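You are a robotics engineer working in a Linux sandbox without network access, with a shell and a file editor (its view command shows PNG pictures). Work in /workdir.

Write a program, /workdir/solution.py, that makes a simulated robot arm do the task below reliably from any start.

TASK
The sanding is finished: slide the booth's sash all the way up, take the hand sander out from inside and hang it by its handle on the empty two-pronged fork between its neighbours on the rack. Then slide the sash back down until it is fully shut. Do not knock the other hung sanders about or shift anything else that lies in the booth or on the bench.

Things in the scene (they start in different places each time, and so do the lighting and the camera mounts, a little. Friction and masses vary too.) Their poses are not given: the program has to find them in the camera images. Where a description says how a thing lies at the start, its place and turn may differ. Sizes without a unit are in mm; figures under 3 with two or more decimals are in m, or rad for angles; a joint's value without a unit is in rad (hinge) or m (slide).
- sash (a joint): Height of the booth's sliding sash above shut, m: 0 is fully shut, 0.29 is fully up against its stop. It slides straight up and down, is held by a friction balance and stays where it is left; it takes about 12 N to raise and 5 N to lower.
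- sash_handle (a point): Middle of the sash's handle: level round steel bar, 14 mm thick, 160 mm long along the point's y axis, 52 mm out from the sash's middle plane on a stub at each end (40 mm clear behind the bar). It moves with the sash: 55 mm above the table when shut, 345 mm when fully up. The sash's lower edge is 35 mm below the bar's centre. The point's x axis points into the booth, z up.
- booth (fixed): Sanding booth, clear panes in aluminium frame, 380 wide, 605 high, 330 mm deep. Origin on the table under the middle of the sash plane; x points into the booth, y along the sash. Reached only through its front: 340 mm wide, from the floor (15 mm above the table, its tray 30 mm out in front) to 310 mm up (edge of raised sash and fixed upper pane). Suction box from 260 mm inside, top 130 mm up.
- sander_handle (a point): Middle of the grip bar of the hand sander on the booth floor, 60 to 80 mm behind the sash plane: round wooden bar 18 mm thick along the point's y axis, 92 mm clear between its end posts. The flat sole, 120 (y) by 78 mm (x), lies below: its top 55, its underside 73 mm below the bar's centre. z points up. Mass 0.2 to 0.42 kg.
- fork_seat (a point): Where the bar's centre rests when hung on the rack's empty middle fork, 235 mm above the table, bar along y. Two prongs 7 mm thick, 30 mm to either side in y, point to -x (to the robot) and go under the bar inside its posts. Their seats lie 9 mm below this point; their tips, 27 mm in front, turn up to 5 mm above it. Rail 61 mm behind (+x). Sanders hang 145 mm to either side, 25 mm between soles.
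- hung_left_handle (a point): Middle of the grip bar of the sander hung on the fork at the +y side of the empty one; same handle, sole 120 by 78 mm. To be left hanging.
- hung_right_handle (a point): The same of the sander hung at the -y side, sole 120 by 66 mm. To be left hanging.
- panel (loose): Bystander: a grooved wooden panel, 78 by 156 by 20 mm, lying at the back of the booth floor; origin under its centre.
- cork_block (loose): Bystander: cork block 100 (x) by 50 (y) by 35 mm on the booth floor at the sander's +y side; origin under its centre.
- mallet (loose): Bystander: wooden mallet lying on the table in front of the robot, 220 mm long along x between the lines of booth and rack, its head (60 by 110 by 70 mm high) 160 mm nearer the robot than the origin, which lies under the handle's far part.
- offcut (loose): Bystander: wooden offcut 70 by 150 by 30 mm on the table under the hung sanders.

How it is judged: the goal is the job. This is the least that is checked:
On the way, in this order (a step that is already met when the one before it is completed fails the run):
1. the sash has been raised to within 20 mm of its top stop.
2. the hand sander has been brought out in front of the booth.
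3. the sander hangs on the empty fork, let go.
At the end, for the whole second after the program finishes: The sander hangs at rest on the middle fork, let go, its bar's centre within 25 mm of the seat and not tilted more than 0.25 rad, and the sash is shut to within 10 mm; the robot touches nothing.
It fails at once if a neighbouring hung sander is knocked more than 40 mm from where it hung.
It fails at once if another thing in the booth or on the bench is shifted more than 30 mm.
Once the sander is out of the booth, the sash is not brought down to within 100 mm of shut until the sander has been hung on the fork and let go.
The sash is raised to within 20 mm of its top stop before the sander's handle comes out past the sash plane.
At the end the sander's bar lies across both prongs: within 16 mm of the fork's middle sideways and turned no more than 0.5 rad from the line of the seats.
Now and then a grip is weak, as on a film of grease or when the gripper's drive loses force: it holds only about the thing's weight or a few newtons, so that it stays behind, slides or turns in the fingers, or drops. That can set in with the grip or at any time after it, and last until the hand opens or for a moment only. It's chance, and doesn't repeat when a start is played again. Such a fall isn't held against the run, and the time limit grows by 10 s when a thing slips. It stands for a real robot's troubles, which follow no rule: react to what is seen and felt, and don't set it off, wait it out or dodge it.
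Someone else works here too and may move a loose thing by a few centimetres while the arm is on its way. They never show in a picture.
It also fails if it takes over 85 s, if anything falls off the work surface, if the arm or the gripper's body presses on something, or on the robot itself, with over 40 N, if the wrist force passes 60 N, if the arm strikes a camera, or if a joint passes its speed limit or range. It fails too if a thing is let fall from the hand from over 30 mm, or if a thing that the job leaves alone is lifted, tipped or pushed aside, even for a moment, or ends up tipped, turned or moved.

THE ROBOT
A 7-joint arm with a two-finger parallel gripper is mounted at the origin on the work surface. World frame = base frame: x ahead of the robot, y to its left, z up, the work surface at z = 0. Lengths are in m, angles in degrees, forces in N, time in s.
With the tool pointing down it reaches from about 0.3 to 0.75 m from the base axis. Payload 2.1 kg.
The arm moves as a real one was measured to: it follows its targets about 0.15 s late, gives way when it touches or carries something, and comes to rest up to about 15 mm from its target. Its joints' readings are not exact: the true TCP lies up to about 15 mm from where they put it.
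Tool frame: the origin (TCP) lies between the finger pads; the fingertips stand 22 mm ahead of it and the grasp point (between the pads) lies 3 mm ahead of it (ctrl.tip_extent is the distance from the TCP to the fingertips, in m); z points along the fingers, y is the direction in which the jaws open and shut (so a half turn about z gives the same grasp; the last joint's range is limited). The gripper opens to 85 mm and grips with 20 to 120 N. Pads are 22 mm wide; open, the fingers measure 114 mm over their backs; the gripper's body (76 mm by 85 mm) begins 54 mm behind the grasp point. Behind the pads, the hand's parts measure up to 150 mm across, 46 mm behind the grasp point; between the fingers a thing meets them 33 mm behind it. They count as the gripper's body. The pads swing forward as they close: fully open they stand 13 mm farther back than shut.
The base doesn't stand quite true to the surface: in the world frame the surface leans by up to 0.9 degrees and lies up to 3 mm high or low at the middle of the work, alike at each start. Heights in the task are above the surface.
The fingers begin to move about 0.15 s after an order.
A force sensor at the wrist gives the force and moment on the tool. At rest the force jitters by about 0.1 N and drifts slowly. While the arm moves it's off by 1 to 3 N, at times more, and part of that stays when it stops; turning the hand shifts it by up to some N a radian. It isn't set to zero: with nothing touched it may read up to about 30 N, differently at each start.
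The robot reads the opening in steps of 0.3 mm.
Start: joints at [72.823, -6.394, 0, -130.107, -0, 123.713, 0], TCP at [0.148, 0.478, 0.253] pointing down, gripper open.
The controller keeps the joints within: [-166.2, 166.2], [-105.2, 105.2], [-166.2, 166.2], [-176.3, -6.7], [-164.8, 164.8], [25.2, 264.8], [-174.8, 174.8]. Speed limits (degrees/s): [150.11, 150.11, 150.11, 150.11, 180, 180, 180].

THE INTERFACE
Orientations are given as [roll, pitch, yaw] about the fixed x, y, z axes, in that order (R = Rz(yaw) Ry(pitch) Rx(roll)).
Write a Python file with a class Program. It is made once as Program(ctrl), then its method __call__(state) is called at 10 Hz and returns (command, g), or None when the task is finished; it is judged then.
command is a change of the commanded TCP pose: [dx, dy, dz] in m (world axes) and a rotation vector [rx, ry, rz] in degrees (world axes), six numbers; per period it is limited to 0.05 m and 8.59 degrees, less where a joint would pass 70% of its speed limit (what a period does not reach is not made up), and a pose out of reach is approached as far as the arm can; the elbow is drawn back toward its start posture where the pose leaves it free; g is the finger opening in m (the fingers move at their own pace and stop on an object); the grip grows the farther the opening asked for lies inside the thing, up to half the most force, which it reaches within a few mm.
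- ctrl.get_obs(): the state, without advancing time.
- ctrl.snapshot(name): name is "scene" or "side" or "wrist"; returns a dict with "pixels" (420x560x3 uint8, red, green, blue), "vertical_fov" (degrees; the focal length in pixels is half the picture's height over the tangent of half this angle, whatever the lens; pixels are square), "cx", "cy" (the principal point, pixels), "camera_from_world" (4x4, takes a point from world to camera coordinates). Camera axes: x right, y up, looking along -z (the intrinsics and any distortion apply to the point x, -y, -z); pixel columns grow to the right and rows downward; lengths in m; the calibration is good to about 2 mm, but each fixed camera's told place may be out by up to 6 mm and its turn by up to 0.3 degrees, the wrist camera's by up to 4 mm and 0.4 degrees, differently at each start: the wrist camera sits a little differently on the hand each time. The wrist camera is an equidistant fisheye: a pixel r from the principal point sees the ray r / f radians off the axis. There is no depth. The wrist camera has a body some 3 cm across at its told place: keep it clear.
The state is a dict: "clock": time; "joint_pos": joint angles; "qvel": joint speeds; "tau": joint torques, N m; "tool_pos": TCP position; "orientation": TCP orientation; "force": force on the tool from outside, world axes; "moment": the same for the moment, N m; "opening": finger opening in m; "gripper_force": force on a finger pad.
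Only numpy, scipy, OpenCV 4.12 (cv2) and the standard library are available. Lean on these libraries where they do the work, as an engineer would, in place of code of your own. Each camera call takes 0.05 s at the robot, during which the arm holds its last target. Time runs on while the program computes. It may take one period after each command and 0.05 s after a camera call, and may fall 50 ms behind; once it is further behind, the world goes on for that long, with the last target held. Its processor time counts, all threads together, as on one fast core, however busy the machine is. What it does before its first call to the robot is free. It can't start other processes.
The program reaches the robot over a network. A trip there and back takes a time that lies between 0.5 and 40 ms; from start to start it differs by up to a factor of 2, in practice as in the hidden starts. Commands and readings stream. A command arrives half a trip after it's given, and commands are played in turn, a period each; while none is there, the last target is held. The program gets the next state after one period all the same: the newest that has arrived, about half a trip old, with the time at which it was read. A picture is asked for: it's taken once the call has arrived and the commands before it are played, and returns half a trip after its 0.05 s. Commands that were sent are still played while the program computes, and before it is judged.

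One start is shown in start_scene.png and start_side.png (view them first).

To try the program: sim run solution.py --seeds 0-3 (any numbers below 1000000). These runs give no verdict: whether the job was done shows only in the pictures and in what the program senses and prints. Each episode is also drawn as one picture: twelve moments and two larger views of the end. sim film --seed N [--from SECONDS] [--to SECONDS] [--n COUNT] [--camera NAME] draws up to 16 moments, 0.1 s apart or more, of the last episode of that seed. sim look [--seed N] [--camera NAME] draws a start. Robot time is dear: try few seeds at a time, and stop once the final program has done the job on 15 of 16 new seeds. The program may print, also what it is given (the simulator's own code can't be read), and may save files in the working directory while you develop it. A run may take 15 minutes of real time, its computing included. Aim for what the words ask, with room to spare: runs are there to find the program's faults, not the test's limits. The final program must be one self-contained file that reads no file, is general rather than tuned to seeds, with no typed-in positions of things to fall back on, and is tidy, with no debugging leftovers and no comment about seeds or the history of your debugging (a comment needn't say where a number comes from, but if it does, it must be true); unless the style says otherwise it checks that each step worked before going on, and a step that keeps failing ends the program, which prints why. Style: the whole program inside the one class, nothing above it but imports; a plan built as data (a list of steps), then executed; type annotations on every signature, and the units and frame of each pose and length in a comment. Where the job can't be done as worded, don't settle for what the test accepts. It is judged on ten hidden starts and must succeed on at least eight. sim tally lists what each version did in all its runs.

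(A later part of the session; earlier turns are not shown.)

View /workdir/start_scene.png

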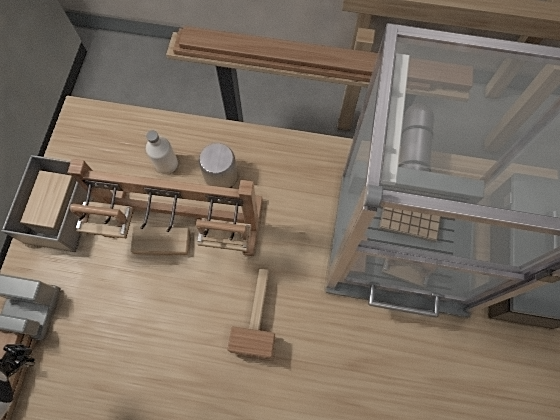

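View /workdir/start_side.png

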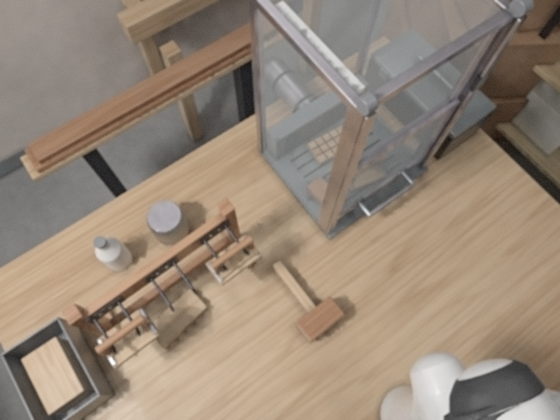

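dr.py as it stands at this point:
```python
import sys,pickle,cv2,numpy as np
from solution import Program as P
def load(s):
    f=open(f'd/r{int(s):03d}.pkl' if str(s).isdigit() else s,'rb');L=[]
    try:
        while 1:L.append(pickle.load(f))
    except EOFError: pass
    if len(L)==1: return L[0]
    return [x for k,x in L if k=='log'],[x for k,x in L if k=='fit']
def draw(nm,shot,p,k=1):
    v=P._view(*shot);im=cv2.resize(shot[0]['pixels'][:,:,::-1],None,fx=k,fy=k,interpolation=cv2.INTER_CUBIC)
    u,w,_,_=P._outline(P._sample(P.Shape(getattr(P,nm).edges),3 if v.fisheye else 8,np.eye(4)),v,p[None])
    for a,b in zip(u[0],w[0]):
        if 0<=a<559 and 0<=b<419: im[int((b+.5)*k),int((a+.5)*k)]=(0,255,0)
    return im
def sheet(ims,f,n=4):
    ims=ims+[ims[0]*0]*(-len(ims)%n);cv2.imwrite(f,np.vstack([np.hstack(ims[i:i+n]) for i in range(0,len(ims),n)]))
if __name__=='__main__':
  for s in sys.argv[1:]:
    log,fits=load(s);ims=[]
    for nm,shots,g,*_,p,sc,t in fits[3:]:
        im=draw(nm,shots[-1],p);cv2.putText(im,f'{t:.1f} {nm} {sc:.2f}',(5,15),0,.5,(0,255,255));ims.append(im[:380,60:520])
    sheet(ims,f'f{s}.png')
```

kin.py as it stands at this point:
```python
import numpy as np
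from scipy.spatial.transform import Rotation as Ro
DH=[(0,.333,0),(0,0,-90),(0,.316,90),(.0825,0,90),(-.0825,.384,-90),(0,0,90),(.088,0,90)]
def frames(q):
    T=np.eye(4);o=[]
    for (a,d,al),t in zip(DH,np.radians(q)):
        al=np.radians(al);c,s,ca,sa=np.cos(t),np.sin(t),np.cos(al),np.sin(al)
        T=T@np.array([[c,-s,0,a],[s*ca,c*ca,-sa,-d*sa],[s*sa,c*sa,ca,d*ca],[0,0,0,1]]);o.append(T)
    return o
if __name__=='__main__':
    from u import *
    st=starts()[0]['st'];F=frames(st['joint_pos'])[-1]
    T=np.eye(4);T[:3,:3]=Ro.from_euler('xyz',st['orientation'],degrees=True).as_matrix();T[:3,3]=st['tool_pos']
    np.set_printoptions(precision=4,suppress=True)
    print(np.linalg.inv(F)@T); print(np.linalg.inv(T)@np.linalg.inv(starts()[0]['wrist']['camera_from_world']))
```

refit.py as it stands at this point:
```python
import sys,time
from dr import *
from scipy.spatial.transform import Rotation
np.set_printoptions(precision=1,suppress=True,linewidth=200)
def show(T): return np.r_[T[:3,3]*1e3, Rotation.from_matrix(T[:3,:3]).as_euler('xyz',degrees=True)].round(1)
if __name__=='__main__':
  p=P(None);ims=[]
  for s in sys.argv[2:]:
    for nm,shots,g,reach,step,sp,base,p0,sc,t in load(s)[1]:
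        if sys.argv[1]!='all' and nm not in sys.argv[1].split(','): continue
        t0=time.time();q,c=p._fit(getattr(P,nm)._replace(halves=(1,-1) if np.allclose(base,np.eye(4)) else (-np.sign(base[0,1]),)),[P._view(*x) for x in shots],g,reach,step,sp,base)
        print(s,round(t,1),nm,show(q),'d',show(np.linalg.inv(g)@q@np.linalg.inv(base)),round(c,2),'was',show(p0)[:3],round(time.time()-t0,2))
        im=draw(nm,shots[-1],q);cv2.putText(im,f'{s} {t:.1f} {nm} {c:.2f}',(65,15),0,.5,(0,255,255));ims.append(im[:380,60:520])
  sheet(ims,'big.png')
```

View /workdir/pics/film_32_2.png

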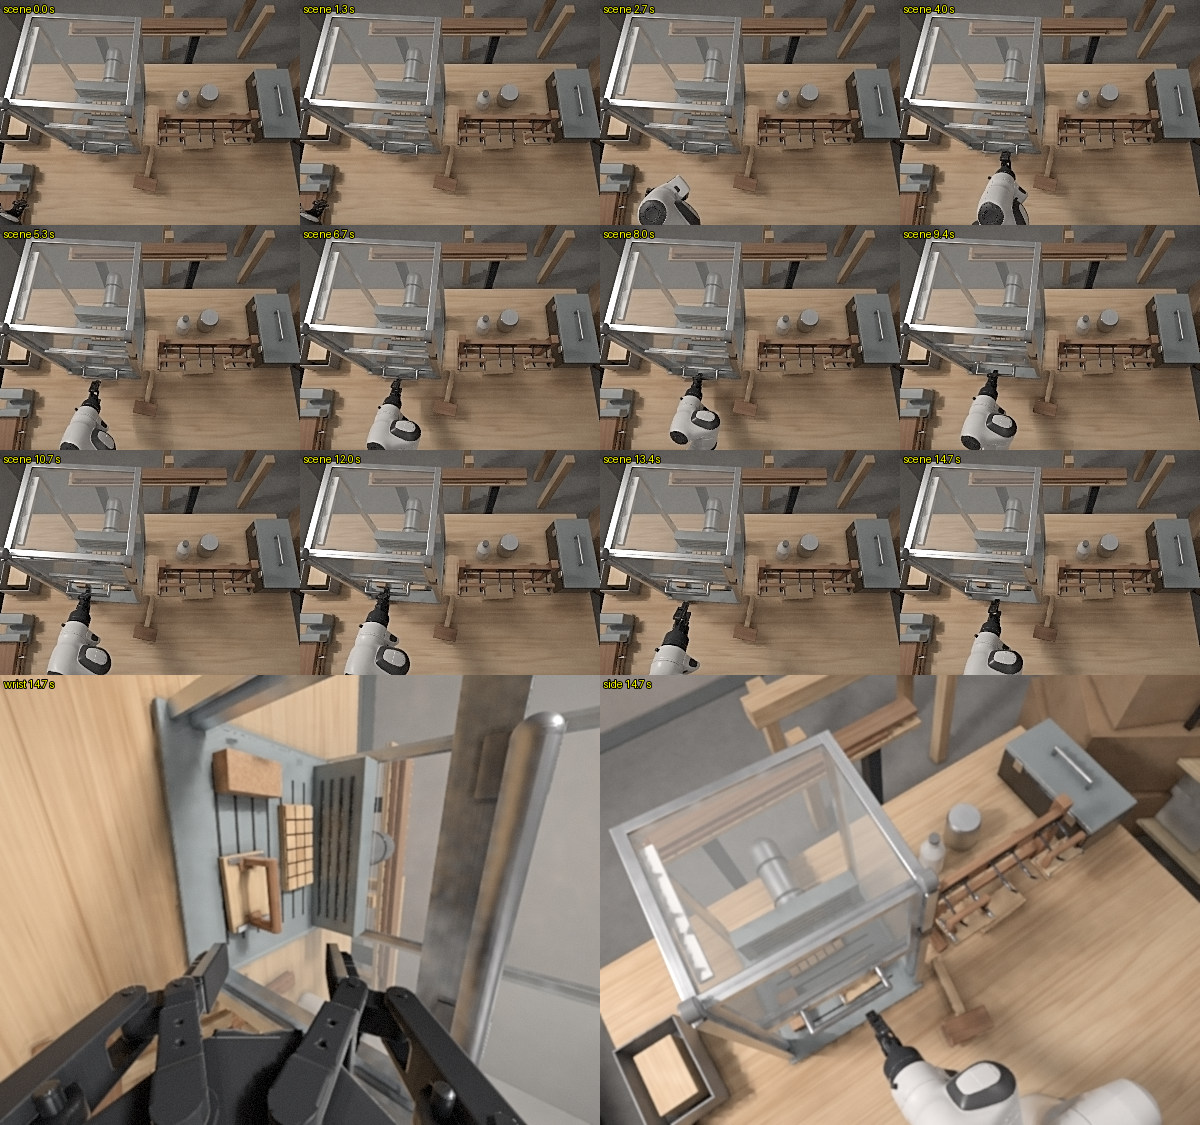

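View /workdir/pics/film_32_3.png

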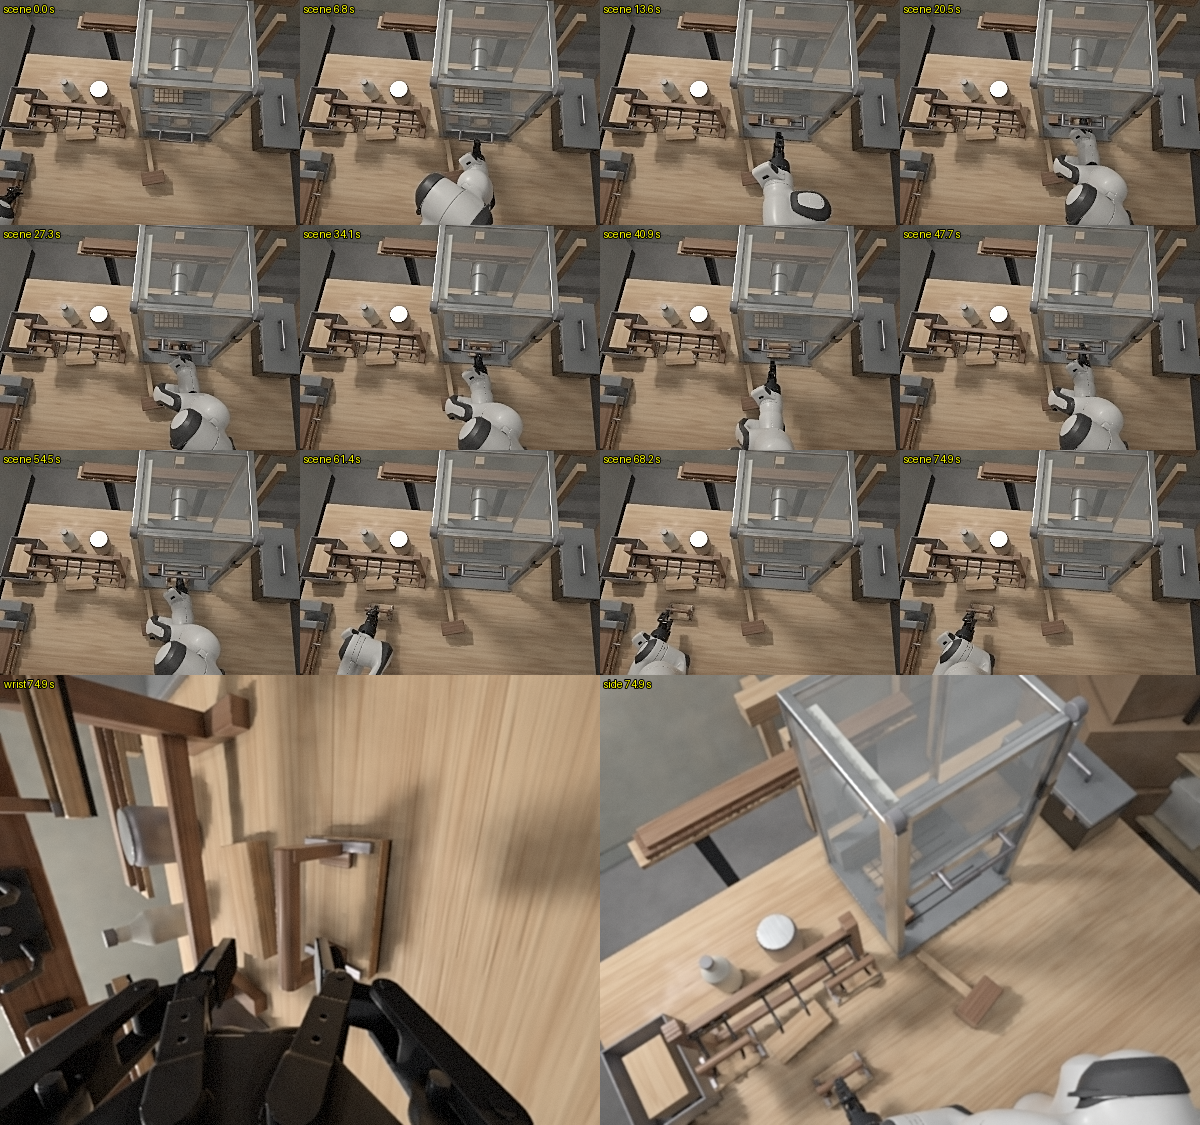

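```bash
cd /workdir && export OMP_NUM_THREADS=1; cat ik.py | head -30; python3 - <<'E'
import pickle,numpy as np
from dr import load
from kin import frames
np.set_printoptions(precision=3,suppress=True,linewidth=200)
for i,(b,r) in enumerate(pickle.load(open('poses.pkl','rb'))): print(i,np.array(b),np.array(r),round(np.hypot(b[0],b[1]),3),round(np.hypot(r[0],r[1]),3))
for s in range(4):
    log,_=load(s);out=[]
    for st,*_ in log:
        if st['joint_pos'][3]<-167: out.append((round(st['clock'],1),round(st['joint_pos'][3])))
    print(s,out[::3])
E
python3 dr.py 3
```

View /workdir/f3.png

```text
from kin import *
np.set_printoptions(precision=3,suppress=True,linewidth=150)
q0=np.array([72.823,-6.394,0,-130.107,0,123.713,0])
lo=np.array([-166.2,-105.2,-166.2,-176.3,-164.8,25.2,-174.8]);hi=np.array([166.2,105.2,166.2,-6.7,164.8,264.8,174.8])
def fk(q):
    F=frames(q);T=F[-1].copy();T[:3,3]+=.2584*T[:3,2];return T,F
def toolR(yaw,pitch,side):
    p=np.radians(pitch);z=np.array([np.cos(p),0,-np.sin(p)]);x=np.array([0,-side,0.])
    return Ro.from_euler('z',yaw,degrees=True).as_matrix()@np.c_[x,np.cross(z,x),z]
def go(q,p,R,n=40,k=.05):
    T,_=fk(q);p0=T[:3,3];R0=T[:3,:3];rv=Ro.from_matrix(R@R0.T).as_rotvec()
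    for s in list(np.linspace(0,1,n))+[1]*10:
        pt=p0+s*(p-p0);Rt=Ro.from_rotvec(s*rv).as_matrix()@R0
        for it in range(2):
            T,F=fk(q);J=np.array([np.r_[np.cross(f[:3,2],T[:3,3]-f[:3,3]),f[:3,2]] for f in F]).T
            e=np.r_[pt-T[:3,3],Ro.from_matrix(Rt@T[:3,:3].T).as_rotvec()];Ji=np.linalg.pinv(J)
            q=q+np.degrees(Ji@e)+(np.eye(7)-Ji@J)@(q0-q)*k
    return q
if __name__=='__main__':
  for b in [(.476,.228,-4.5),(.54,-.14,0),(.49,-.27,-3),(.49,-.14,0)]:
   for side in (1,-1):
    print(b,side);q=go(q0,np.array([.42,0,.35]),toolR(0,70,side))
    for nm,dx,z,pi in [('pre',-.052-.05,.125,52),('shut',-.052,.055,52),('mid',-.052,.2,52),('top',-.052,.345,52),('look',-.06,.2,42),('sander',.07,.088,42),('out',-.11,.12,42)]:
        q=go(q,np.array([b[0]+dx,b[1],z]),toolR(b[2],pi,side));print(' ',nm,q.round(),fk(q)[1][4][:3,3])
0 [ 0.578  0.228 -4.5  ] [ 0.599 -0.237 -1.5  ] 0.621 0.644
1 [ 0.572 -0.138  4.5  ] [ 0.482  0.315 -4.5  ] 0.588 0.576
2 [ 0.476  0.228 -4.5  ] [ 0.476 -0.261 -1.5  ] 0.528 0.543
3 [ 0.542 -0.156  0.   ] [ 0.497  0.321 -1.5  ] 0.564 0.592
4 [ 0.518  0.27  -3.   ] [ 0.554 -0.282  0.   ] 0.584 0.622
5 [ 0.488 -0.339  7.5  ] [  0.518   0.282 -10.5  ] 0.594 0.59
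6 [0.563 0.216 0.   ] [ 0.488 -0.252  1.5  ] 0.603 0.549
7 [ 0.548 -0.318 -3.   ] [ 0.539  0.18  -7.5  ] 0.634 0.568
8 [0.494 0.327 3.   ] [ 0.521 -0.294 -7.5  ] 0.592 0.598
9 [ 0.581 -0.255  3.   ] [0.545 0.261 0.   ] 0.634 0.604
10 [ 0.485  0.288 -3.   ] [ 0.494 -0.243 -4.5  ] 0.564 0.551
11 [ 0.581  0.207 -4.5  ] [ 0.587 -0.249  1.5  ] 0.617 0.638
12 [ 0.527 -0.213 -3.   ] [ 0.491  0.249 -1.5  ] 0.568 0.551
13 [ 0.512 -0.249  7.5  ] [ 0.533  0.303 -9.   ] 0.569 0.613
14 [ 0.554 -0.195  3.   ] [0.494 0.297 7.5  ] 0.587 0.576
15 [0.605 0.189 0.   ] [ 0.473 -0.264 -1.5  ] 0.634 0.542
16 [ 0.521 -0.21  -1.5  ] [0.452 0.279 9.   ] 0.562 0.531
17 [0.584 0.324 0.   ] [ 0.512 -0.282  0.   ] 0.668 0.585
18 [ 0.593 -0.129 -4.5  ] [ 0.5  0.3 10.5] 0.607 0.583
19 [ 0.569 -0.216 -3.   ] [ 0.47   0.249 -6.   ] 0.609 0.532
20 [ 0.548 -0.306  0.   ] [0.551 0.276 7.5  ] 0.628 0.616
21 [ 0.584  0.237 -4.5  ] [  0.569  -0.234 -10.5  ] 0.63 0.615
22 [ 0.587 -0.15   0.   ] [0.485 0.279 9.   ] 0.606 0.56
23 [ 0.593  0.183 -3.   ] [ 0.509 -0.252  0.   ] 0.621 0.568
0 [(21.0, -168), (21.3, -170), (21.6, -170), (21.9, -168), (22.2, -168)]
1 [(3.2, -168), (3.5, -169), (14.9, -169), (15.2, -173), (15.5, -171), (22.5, -169), (22.8, -171), (23.1, -169), (23.4, -167), (23.7, -168), (24.0, -170), (24.3, -171), (24.6, -171), (24.9, -172), (25.2, -173), (25.5, -171), (36.1, -171), (36.4, -173), (36.7, -173), (37.0, -173), (37.3, -173)]
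2 [(3.9, -167), (4.2, -176), (4.5, -176), (4.8, -175), (5.3, -175), (5.6, -176), (5.9, -176), (6.2, -176), (6.5, -175), (6.8, -171), (7.1, -168), (9.0, -168), (9.3, -168), (9.6, -168), (9.9, -168), (13.4, -167), (13.8, -168), (14.1, -172), (14.4, -176)]
3 [(3.3, -168), (3.6, -172), (3.9, -172), (4.2, -170), (4.6, -170), (4.9, -170), (14.2, -168), (14.5, -172), (14.8, -169), (15.5, -168), (23.4, -170), (23.6, -171), (23.9, -171), (24.6, -170), (32.0, -171), (32.3, -171), (33.1, -171), (33.4, -168), (40.6, -171), (40.9, -171), (41.5, -171), (41.8, -168), (48.8, -171), (49.1, -171), (49.8, -171), (50.1, -168), (55.4, -169)]
```

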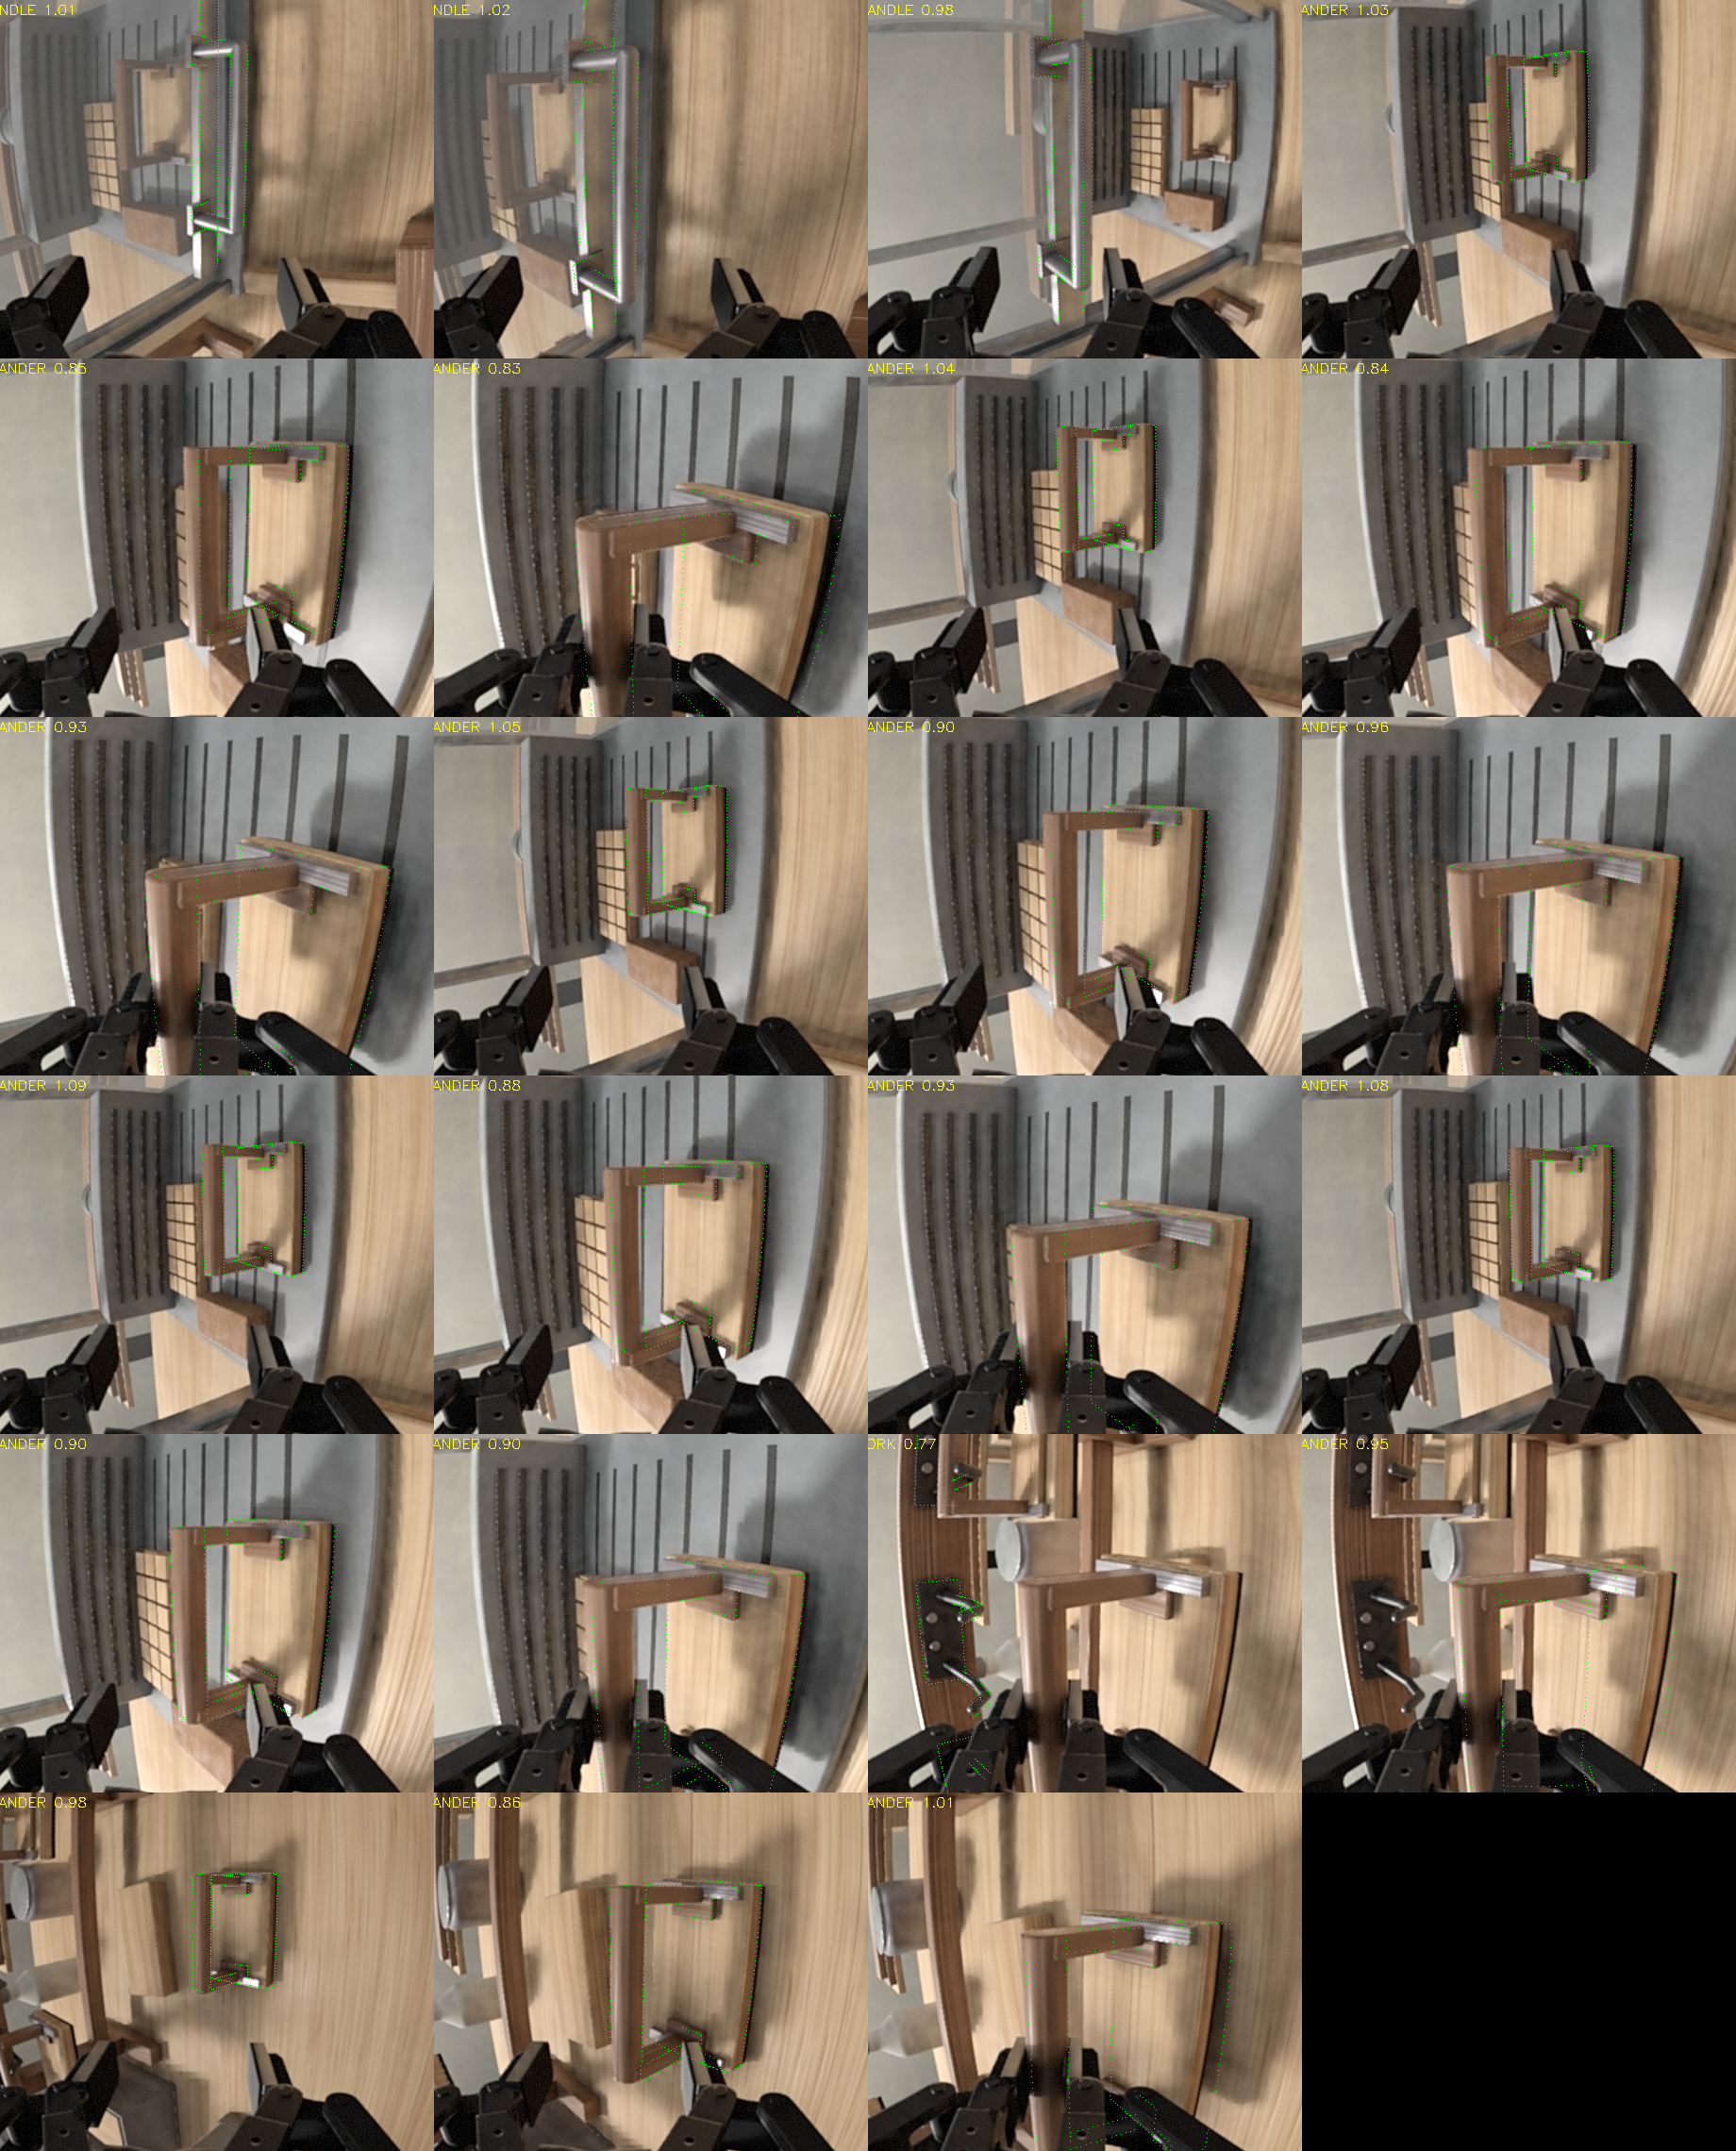

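```bash
cd /workdir && export OMP_NUM_THREADS=1; cat > z.py <<'E'
import sys
from dr import *
ims=[]
for a in sys.argv[1:]:
    s,i=a.split(':');nm,shots,g,*_,p,sc,t=load(s)[1][int(i)]
    ims.append(draw(nm,shots[-1],p,3)[180:1140,480:1380])
sheet(ims,'big.png',2)
E
python3 z.py 3:7 3:11 3:19 3:20
```

View /workdir/big.png

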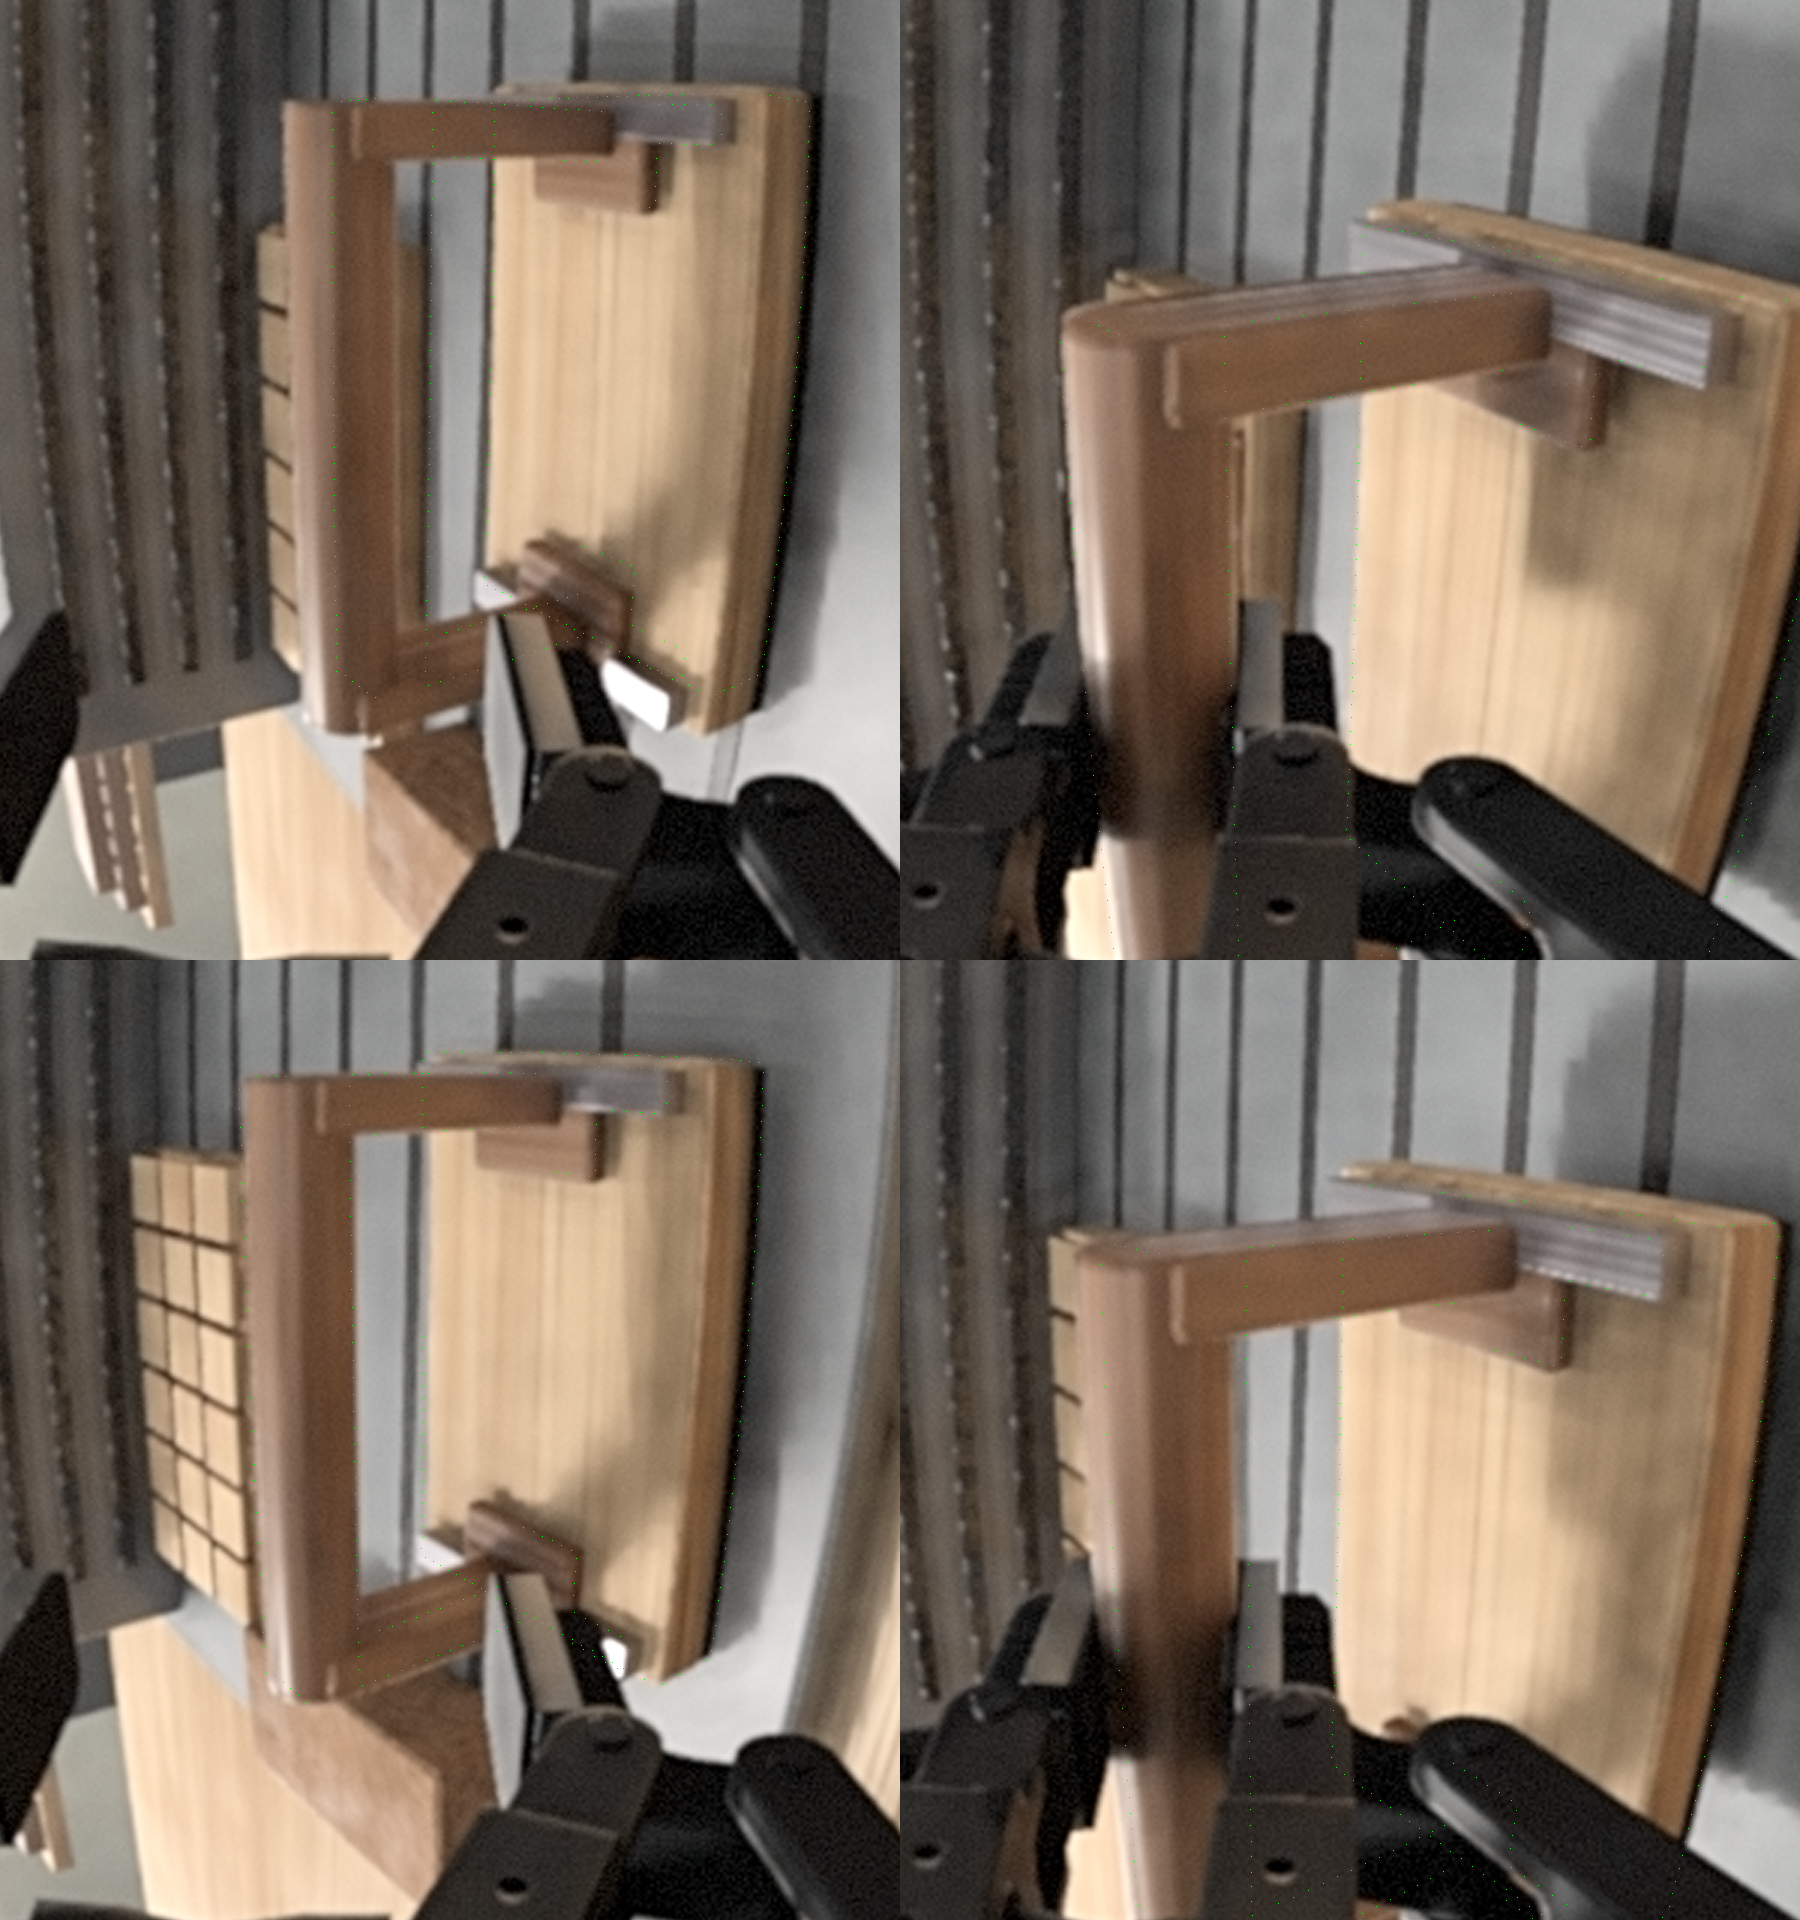

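```bash
cd /workdir && export OMP_NUM_THREADS=1; python3 -c "import scipy;print(scipy.__version__)"; nproc; cat > heavy.py <<'E'
import sys,time,pickle
from dr import *
from refit import show
from scipy.optimize import differential_evolution as DE
from multiprocessing import Pool
p=P(None)
def shape(nm,base): return getattr(P,nm)._replace(halves=(1,-1) if np.allclose(base,np.eye(4)) else (-np.sign(base[0,1]),))
def job(a):
    s,i=a;nm,shots,g,reach,step,sp,base,p0,sc,t=load(s)[1][i]
    V=[P._view(*x) for x in shots];m=p._sample(shape(nm,base),sp,base);reach=np.array(reach,float);R=[]
    for k in range(4):
        r=DE(lambda x:-p._score(m,V,p._shifted(g,x.T),1+k%2),list(zip(-reach,reach)),popsize=30,maxiter=120,vectorized=True,updating='deferred',polish=False,seed=k,strategy='rand1bin' if k<2 else 'randtobest1bin',recombination=.9,tol=0)
        o=p._refine(m,V,g,r.x,reach);R.append((p._score(m,V,p._shifted(g,o),2)[0],o,-r.fun))
    c,o,f=max(R,key=lambda r:r[0]);q=p._shifted(g,o)[0]@base
    print(s,i,round(t,1),nm,show(q),o.round(1),[round(float(r[0]),2) for r in R],'was',show(np.linalg.inv(g)@p0@np.linalg.inv(base)),round(sc,2),flush=True)
    return (s,i,q,c)
if __name__=='__main__':
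    J=[(s,i) for s in sys.argv[2:] for i,f in enumerate(load(s)[1]) if f[0] in sys.argv[1].split(',')]
    pickle.dump(Pool(4).map(job,J,1),open('heavy.pkl','wb'))
E
time python3 heavy.py SANDER,FORK 0 1 3 | sort -k1,1n -k2,2n
```

```text
1.16.1
1
0 6 14.9 SANDER [652.2 160.4  88.7  -1.9   0.1 -15.6] [  9.5 -58.    2.9  -1.9   0.1 -12.9] [1.06, 1.06, 1.06, 1.06] was [  9.5 -57.9   3.   -1.9  -0.2 -12.8] 1.06
0 7 16.4 SANDER [650.2 160.2  91.6  -0.6  -4.4 -13.9] [-1.9 -0.9  2.8  1.3 -4.3  1.4] [1.04, 1.04, 1.04, 1.04] was [-1.9 -0.9  2.9  1.3 -4.3  1.4] 1.04
0 8 19.3 SANDER [657.4 160.9 108.3   1.5  -0.6 -12.2] [ 0.6  0.3  9.   0.4 -1.7 -0. ] [1.0, 1.01, 1.01, 1.01] was [ 0.6  0.3  8.6  0.3 -1.5 -0. ] 1.01
0 9 23.8 FORK [ 597.8 -235.8  230.5   -0.5    0.2    0.6] [ 0.4  2.6 -3.9 -0.5  0.2  1.2] [0.87, 0.87, 0.87, 0.87] was [ 2.6  2.3 -4.7 -0.4  0.2  1.4] 0.87
0 10 23.8 SANDER [ 485.4 -227.3  226.7   -1.7   -1.    -1.7] [ 0.2 -0.1  5.5  0.3  2.5 -0.1] [1.06, 1.06, 1.06, 1.06] was [ 0.2 -0.   5.5  0.3  2.6 -0.1] 1.06
0 11 25.9 SANDER [ 536.7 -238.2  255.4   -0.     0.     1.1] [ 0.2  0.   5.7 -0.   2.7 -0.1] [1.04, 1.06, 1.04, 1.06] was [ 0.6  0.1  9.1 -0.2 -2.5  0. ] 1.04
0 12 30.9 SANDER [ 591.2 -237.5  243.2   -1.5   -0.7   -1.3] [-8.8 -1.2 13.5 -1.5 -0.7 -2. ] [0.97, 0.98, 0.97, 0.98] was [-6.9 -1.9  4.8 -1.1 -3.6 -2.1] 0.96
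1 6 16.2 SANDER [ 649.9 -153.4   93.4    0.2   -0.8   12.5] [ 13.  -17.5   7.8   0.2  -0.8   6.7] [1.09, 1.09, 1.09, 1.09] was [ 13.9 -17.9   7.3   0.6  -0.8   7.2] 1.08
1 7 17.8 SANDER [ 655.8 -153.5   86.7   -1.4    0.7   10.9] [ 4.8 -1.1 -6.3 -2.   1.5 -2.1] [0.81, 0.81, 0.81, 0.81] was [ 4.6 -1.1 -6.2 -1.9  1.5 -2. ] 0.8
1 8 20.9 SANDER [ 653.9 -156.7  110.4    1.    -3.1   12. ] [ 0.1  0.3 -2.9 -2.8  2.  -0. ] [0.86, 0.87, 0.86, 0.87] was [ 0.1  0.2 -3.3 -3.   2.2 -0. ] 0.87
1 9 27.5 FORK [487.4 320.1 238.8  -0.2   0.2  -2.9] [ 0.2  7.2  2.1 -0.2  0.2 -0.2] [0.99, 0.99, 0.99, 0.99] was [-0.4  7.1  2.2 -0.2  0.3 -0.3] 0.99
1 10 27.5 SANDER [371.1 317.1 222.1   0.1   3.   -2.6] [-0.1  0.2 -3.9  1.9  2.7 -0.2] [0.9, 0.9, 0.9, 0.9] was [-0.3  0.2 -3.8  2.   2.8 -0.1] 0.9
1 11 29.3 SANDER [421.4 325.2 264.3  -0.3   0.9  -3.1] [-0.2  0.6 -4.6  0.5  2.6 -0.4] [0.82, 0.83, 0.83, 0.82] was [-0.2  0.2 -5.7 -4.   0.8 -0.2] 0.83
1 12 34.5 SANDER [490.6 321.4 240.7   0.2  -0.4  -1.4] [ 3.7  1.5  1.8  0.2 -0.4  1.6] [0.99, 0.99, 0.99, 0.99] was [ 4.   1.6  1.6  0.2 -0.5  1.9] 0.99
3 6 14.9 SANDER [ 608.4 -168.6   88.5   -0.4   -1.2    3.7] [ 13.1 -13.4   1.2  -0.4  -1.2   2. ] [1.03, 1.03, 1.03, 1.03] was [ 13.2 -13.5   1.1  -0.3  -1.2   2.3] 1.03
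3 7 17.0 SANDER [ 610.7 -171.6   80.1    1.9   -5.3    6.2] [ 1.8 -3.1 -8.3  2.2 -4.   2.2] [0.86, 0.86, 0.86, 0.86] was [  6.5  -3.  -11.3   2.   -3.9   2.4] 0.85
3 8 20.0 SANDER [ 604.  -171.1  105.    -0.6    1.     5.7] [  1.8   0.4 -10.9   0.9  -1.    0.1] [0.86, 0.86, 0.86, 0.86] was [  0.9   0.2 -12.8   5.4   0.3   0. ] 0.83
3 9 23.9 SANDER [ 597.1 -165.9   90.2   -0.7   -0.3    3.7] [  1.9 -10.4   2.9  -0.7  -0.3   2. ] [1.04, 1.04, 1.04, 1.04] was [  1.9 -10.5   3.   -0.4  -0.2   2.4] 1.04
3 10 25.6 SANDER [ 599.1 -168.8   83.9   -0.8   -3.4    3.9] [ 1.8 -2.9 -6.3 -0.4 -3.2 -0.2] [0.84, 0.86, 0.84, 0.86] was [ 3.7 -3.1 -7.1  1.4 -2.9  3.5] 0.84
3 11 28.5 SANDER [ 594.6 -169.6  108.2   -1.     0.9    6.7] [ 0.6  0.2 -5.3  0.9 -1.2  0.1] [0.93, 0.93, 0.93, 0.94] was [ 0.6  0.1 -6.   0.8 -0.3  0. ] 0.93
3 12 32.5 SANDER [ 586.9 -164.7   91.8   -0.2    0.     4.4] [-8.2 -8.9  4.5 -0.2  0.   2.7] [1.05, 1.05, 1.05, 1.05] was [-7.9 -9.2  4.2  0.2  0.1  3.1] 1.05
3 13 34.4 SANDER [ 590.  -167.2   83.4   -0.9   -3.6    3.8] [ 2.6 -2.5 -8.1 -1.1 -3.7 -0.9] [0.9, 0.9, 0.9, 0.9] was [ 2.6 -2.5 -8.1 -1.1 -3.7 -0.9] 0.9
3 14 37.3 SANDER [ 584.6 -170.7  108.4    0.3    0.1    6.8] [-1.6  0.6 -4.7 -0.2  2.8 -0.3] [0.97, 0.97, 0.96, 0.96] was [-1.8  0.4 -6.5 -2.5  2.2 -0.1] 0.96
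3 15 41.1 SANDER [ 579.5 -161.8   90.4   -0.4    0.1    3.6] [-15.5  -5.8   3.1  -0.4   0.1   1.9] [1.09, 1.09, 1.09, 1.09] was [-15.5  -5.8   3.1  -0.3   0.1   2. ] 1.09
3 16 42.6 SANDER [ 581.5 -164.    83.9   -1.1   -3.2    3.5] [ 1.9 -2.4 -6.6 -0.8 -3.3 -0.2] [0.87, 0.9, 0.87, 0.89] was [ 6.4 -2.4 -9.  -0.6 -2.7 -0.4] 0.88
3 17 45.6 SANDER [ 574.1 -167.2  110.5    0.2   -3.7    5.6] [ -1.4  -0.2 -12.6  -3.9   2.2   0. ] [0.93, 0.93, 0.93, 0.92] was [ -1.4  -0.2 -12.5  -3.7   2.4  -0. ] 0.93
3 18 49.3 SANDER [ 569.6 -158.1   91.8    0.    -2.1    4.1] [-25.4  -1.8   4.5   0.   -2.1   2.4] [1.09, 1.09, 1.09, 1.09] was [-24.1  -1.6   3.6  -0.2  -0.9   2.4] 1.08
3 19 51.0 SANDER [ 568.4 -160.5   91.9   -0.4   -2.6    3.6] [-2.6 -2.4  1.  -0.2 -1.7 -0.4] [0.91, 0.91, 0.91, 0.91] was [-0.9 -2.3 -0.1 -0.5 -0.4 -0.3] 0.9
3 20 53.9 SANDER [ 573.7 -162.5  107.8    0.2    0.3    5.9] [-0.7 -1.5  7.5  0.1  2.1  0.2] [0.9, 0.9, 0.9, 0.9] was [-0.7 -1.5  7.5  0.2  2.1  0.2] 0.9
3 21 58.8 FORK [488.  315.4 242.1  -0.4   0.3  -0.2] [-13.8  -3.6   6.3  -0.4   0.3  -1. ] [0.76, 0.76, 0.76, 0.76] was [-14.4  -3.8   6.1  -0.1   0.3  -0.9] 0.77
3 22 58.8 SANDER [401.1 314.  222.    1.9  29.5   6.1] [ 0.1  0.6 20.1 30.4  7.6 -0.2] [0.93, 0.91, 0.93, 0.95] was [ 0.3  0.7 21.2 36.5  8.8 -0.2] 0.95
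3 23 65.3 SANDER [360.7 317.2  75.9   2.2   2.4   1.2] [ -7.8   0.7 -12.1   2.2   2.4   1.2] [0.96, 0.98, 0.96, 0.96] was [ -8.9   0.8 -10.6   2.1   2.4   1.5] 0.98
3 24 68.2 SANDER [354.  317.5  79.2   1.3  -1.    1. ] [-5.7  0.4  1.6 -0.8 -3.4 -0.4] [0.84, 0.84, 0.78, 0.84] was [-10.8   0.6   5.4  -1.4  -8.9  -1.6] 0.86
3 25 71.1 SANDER [363.6 315.6  94.8   4.2  16.1   4.8] [-2.5  0.6 21.1 16.9  5.2 -0.1] [1.01, 1.01, 1.0, 1.01] was [-2.5  0.6 21.2 17.   5.2 -0.2] 1.01

real	0m13.638s
user	0m51.095s
sys	0m0.474s
```

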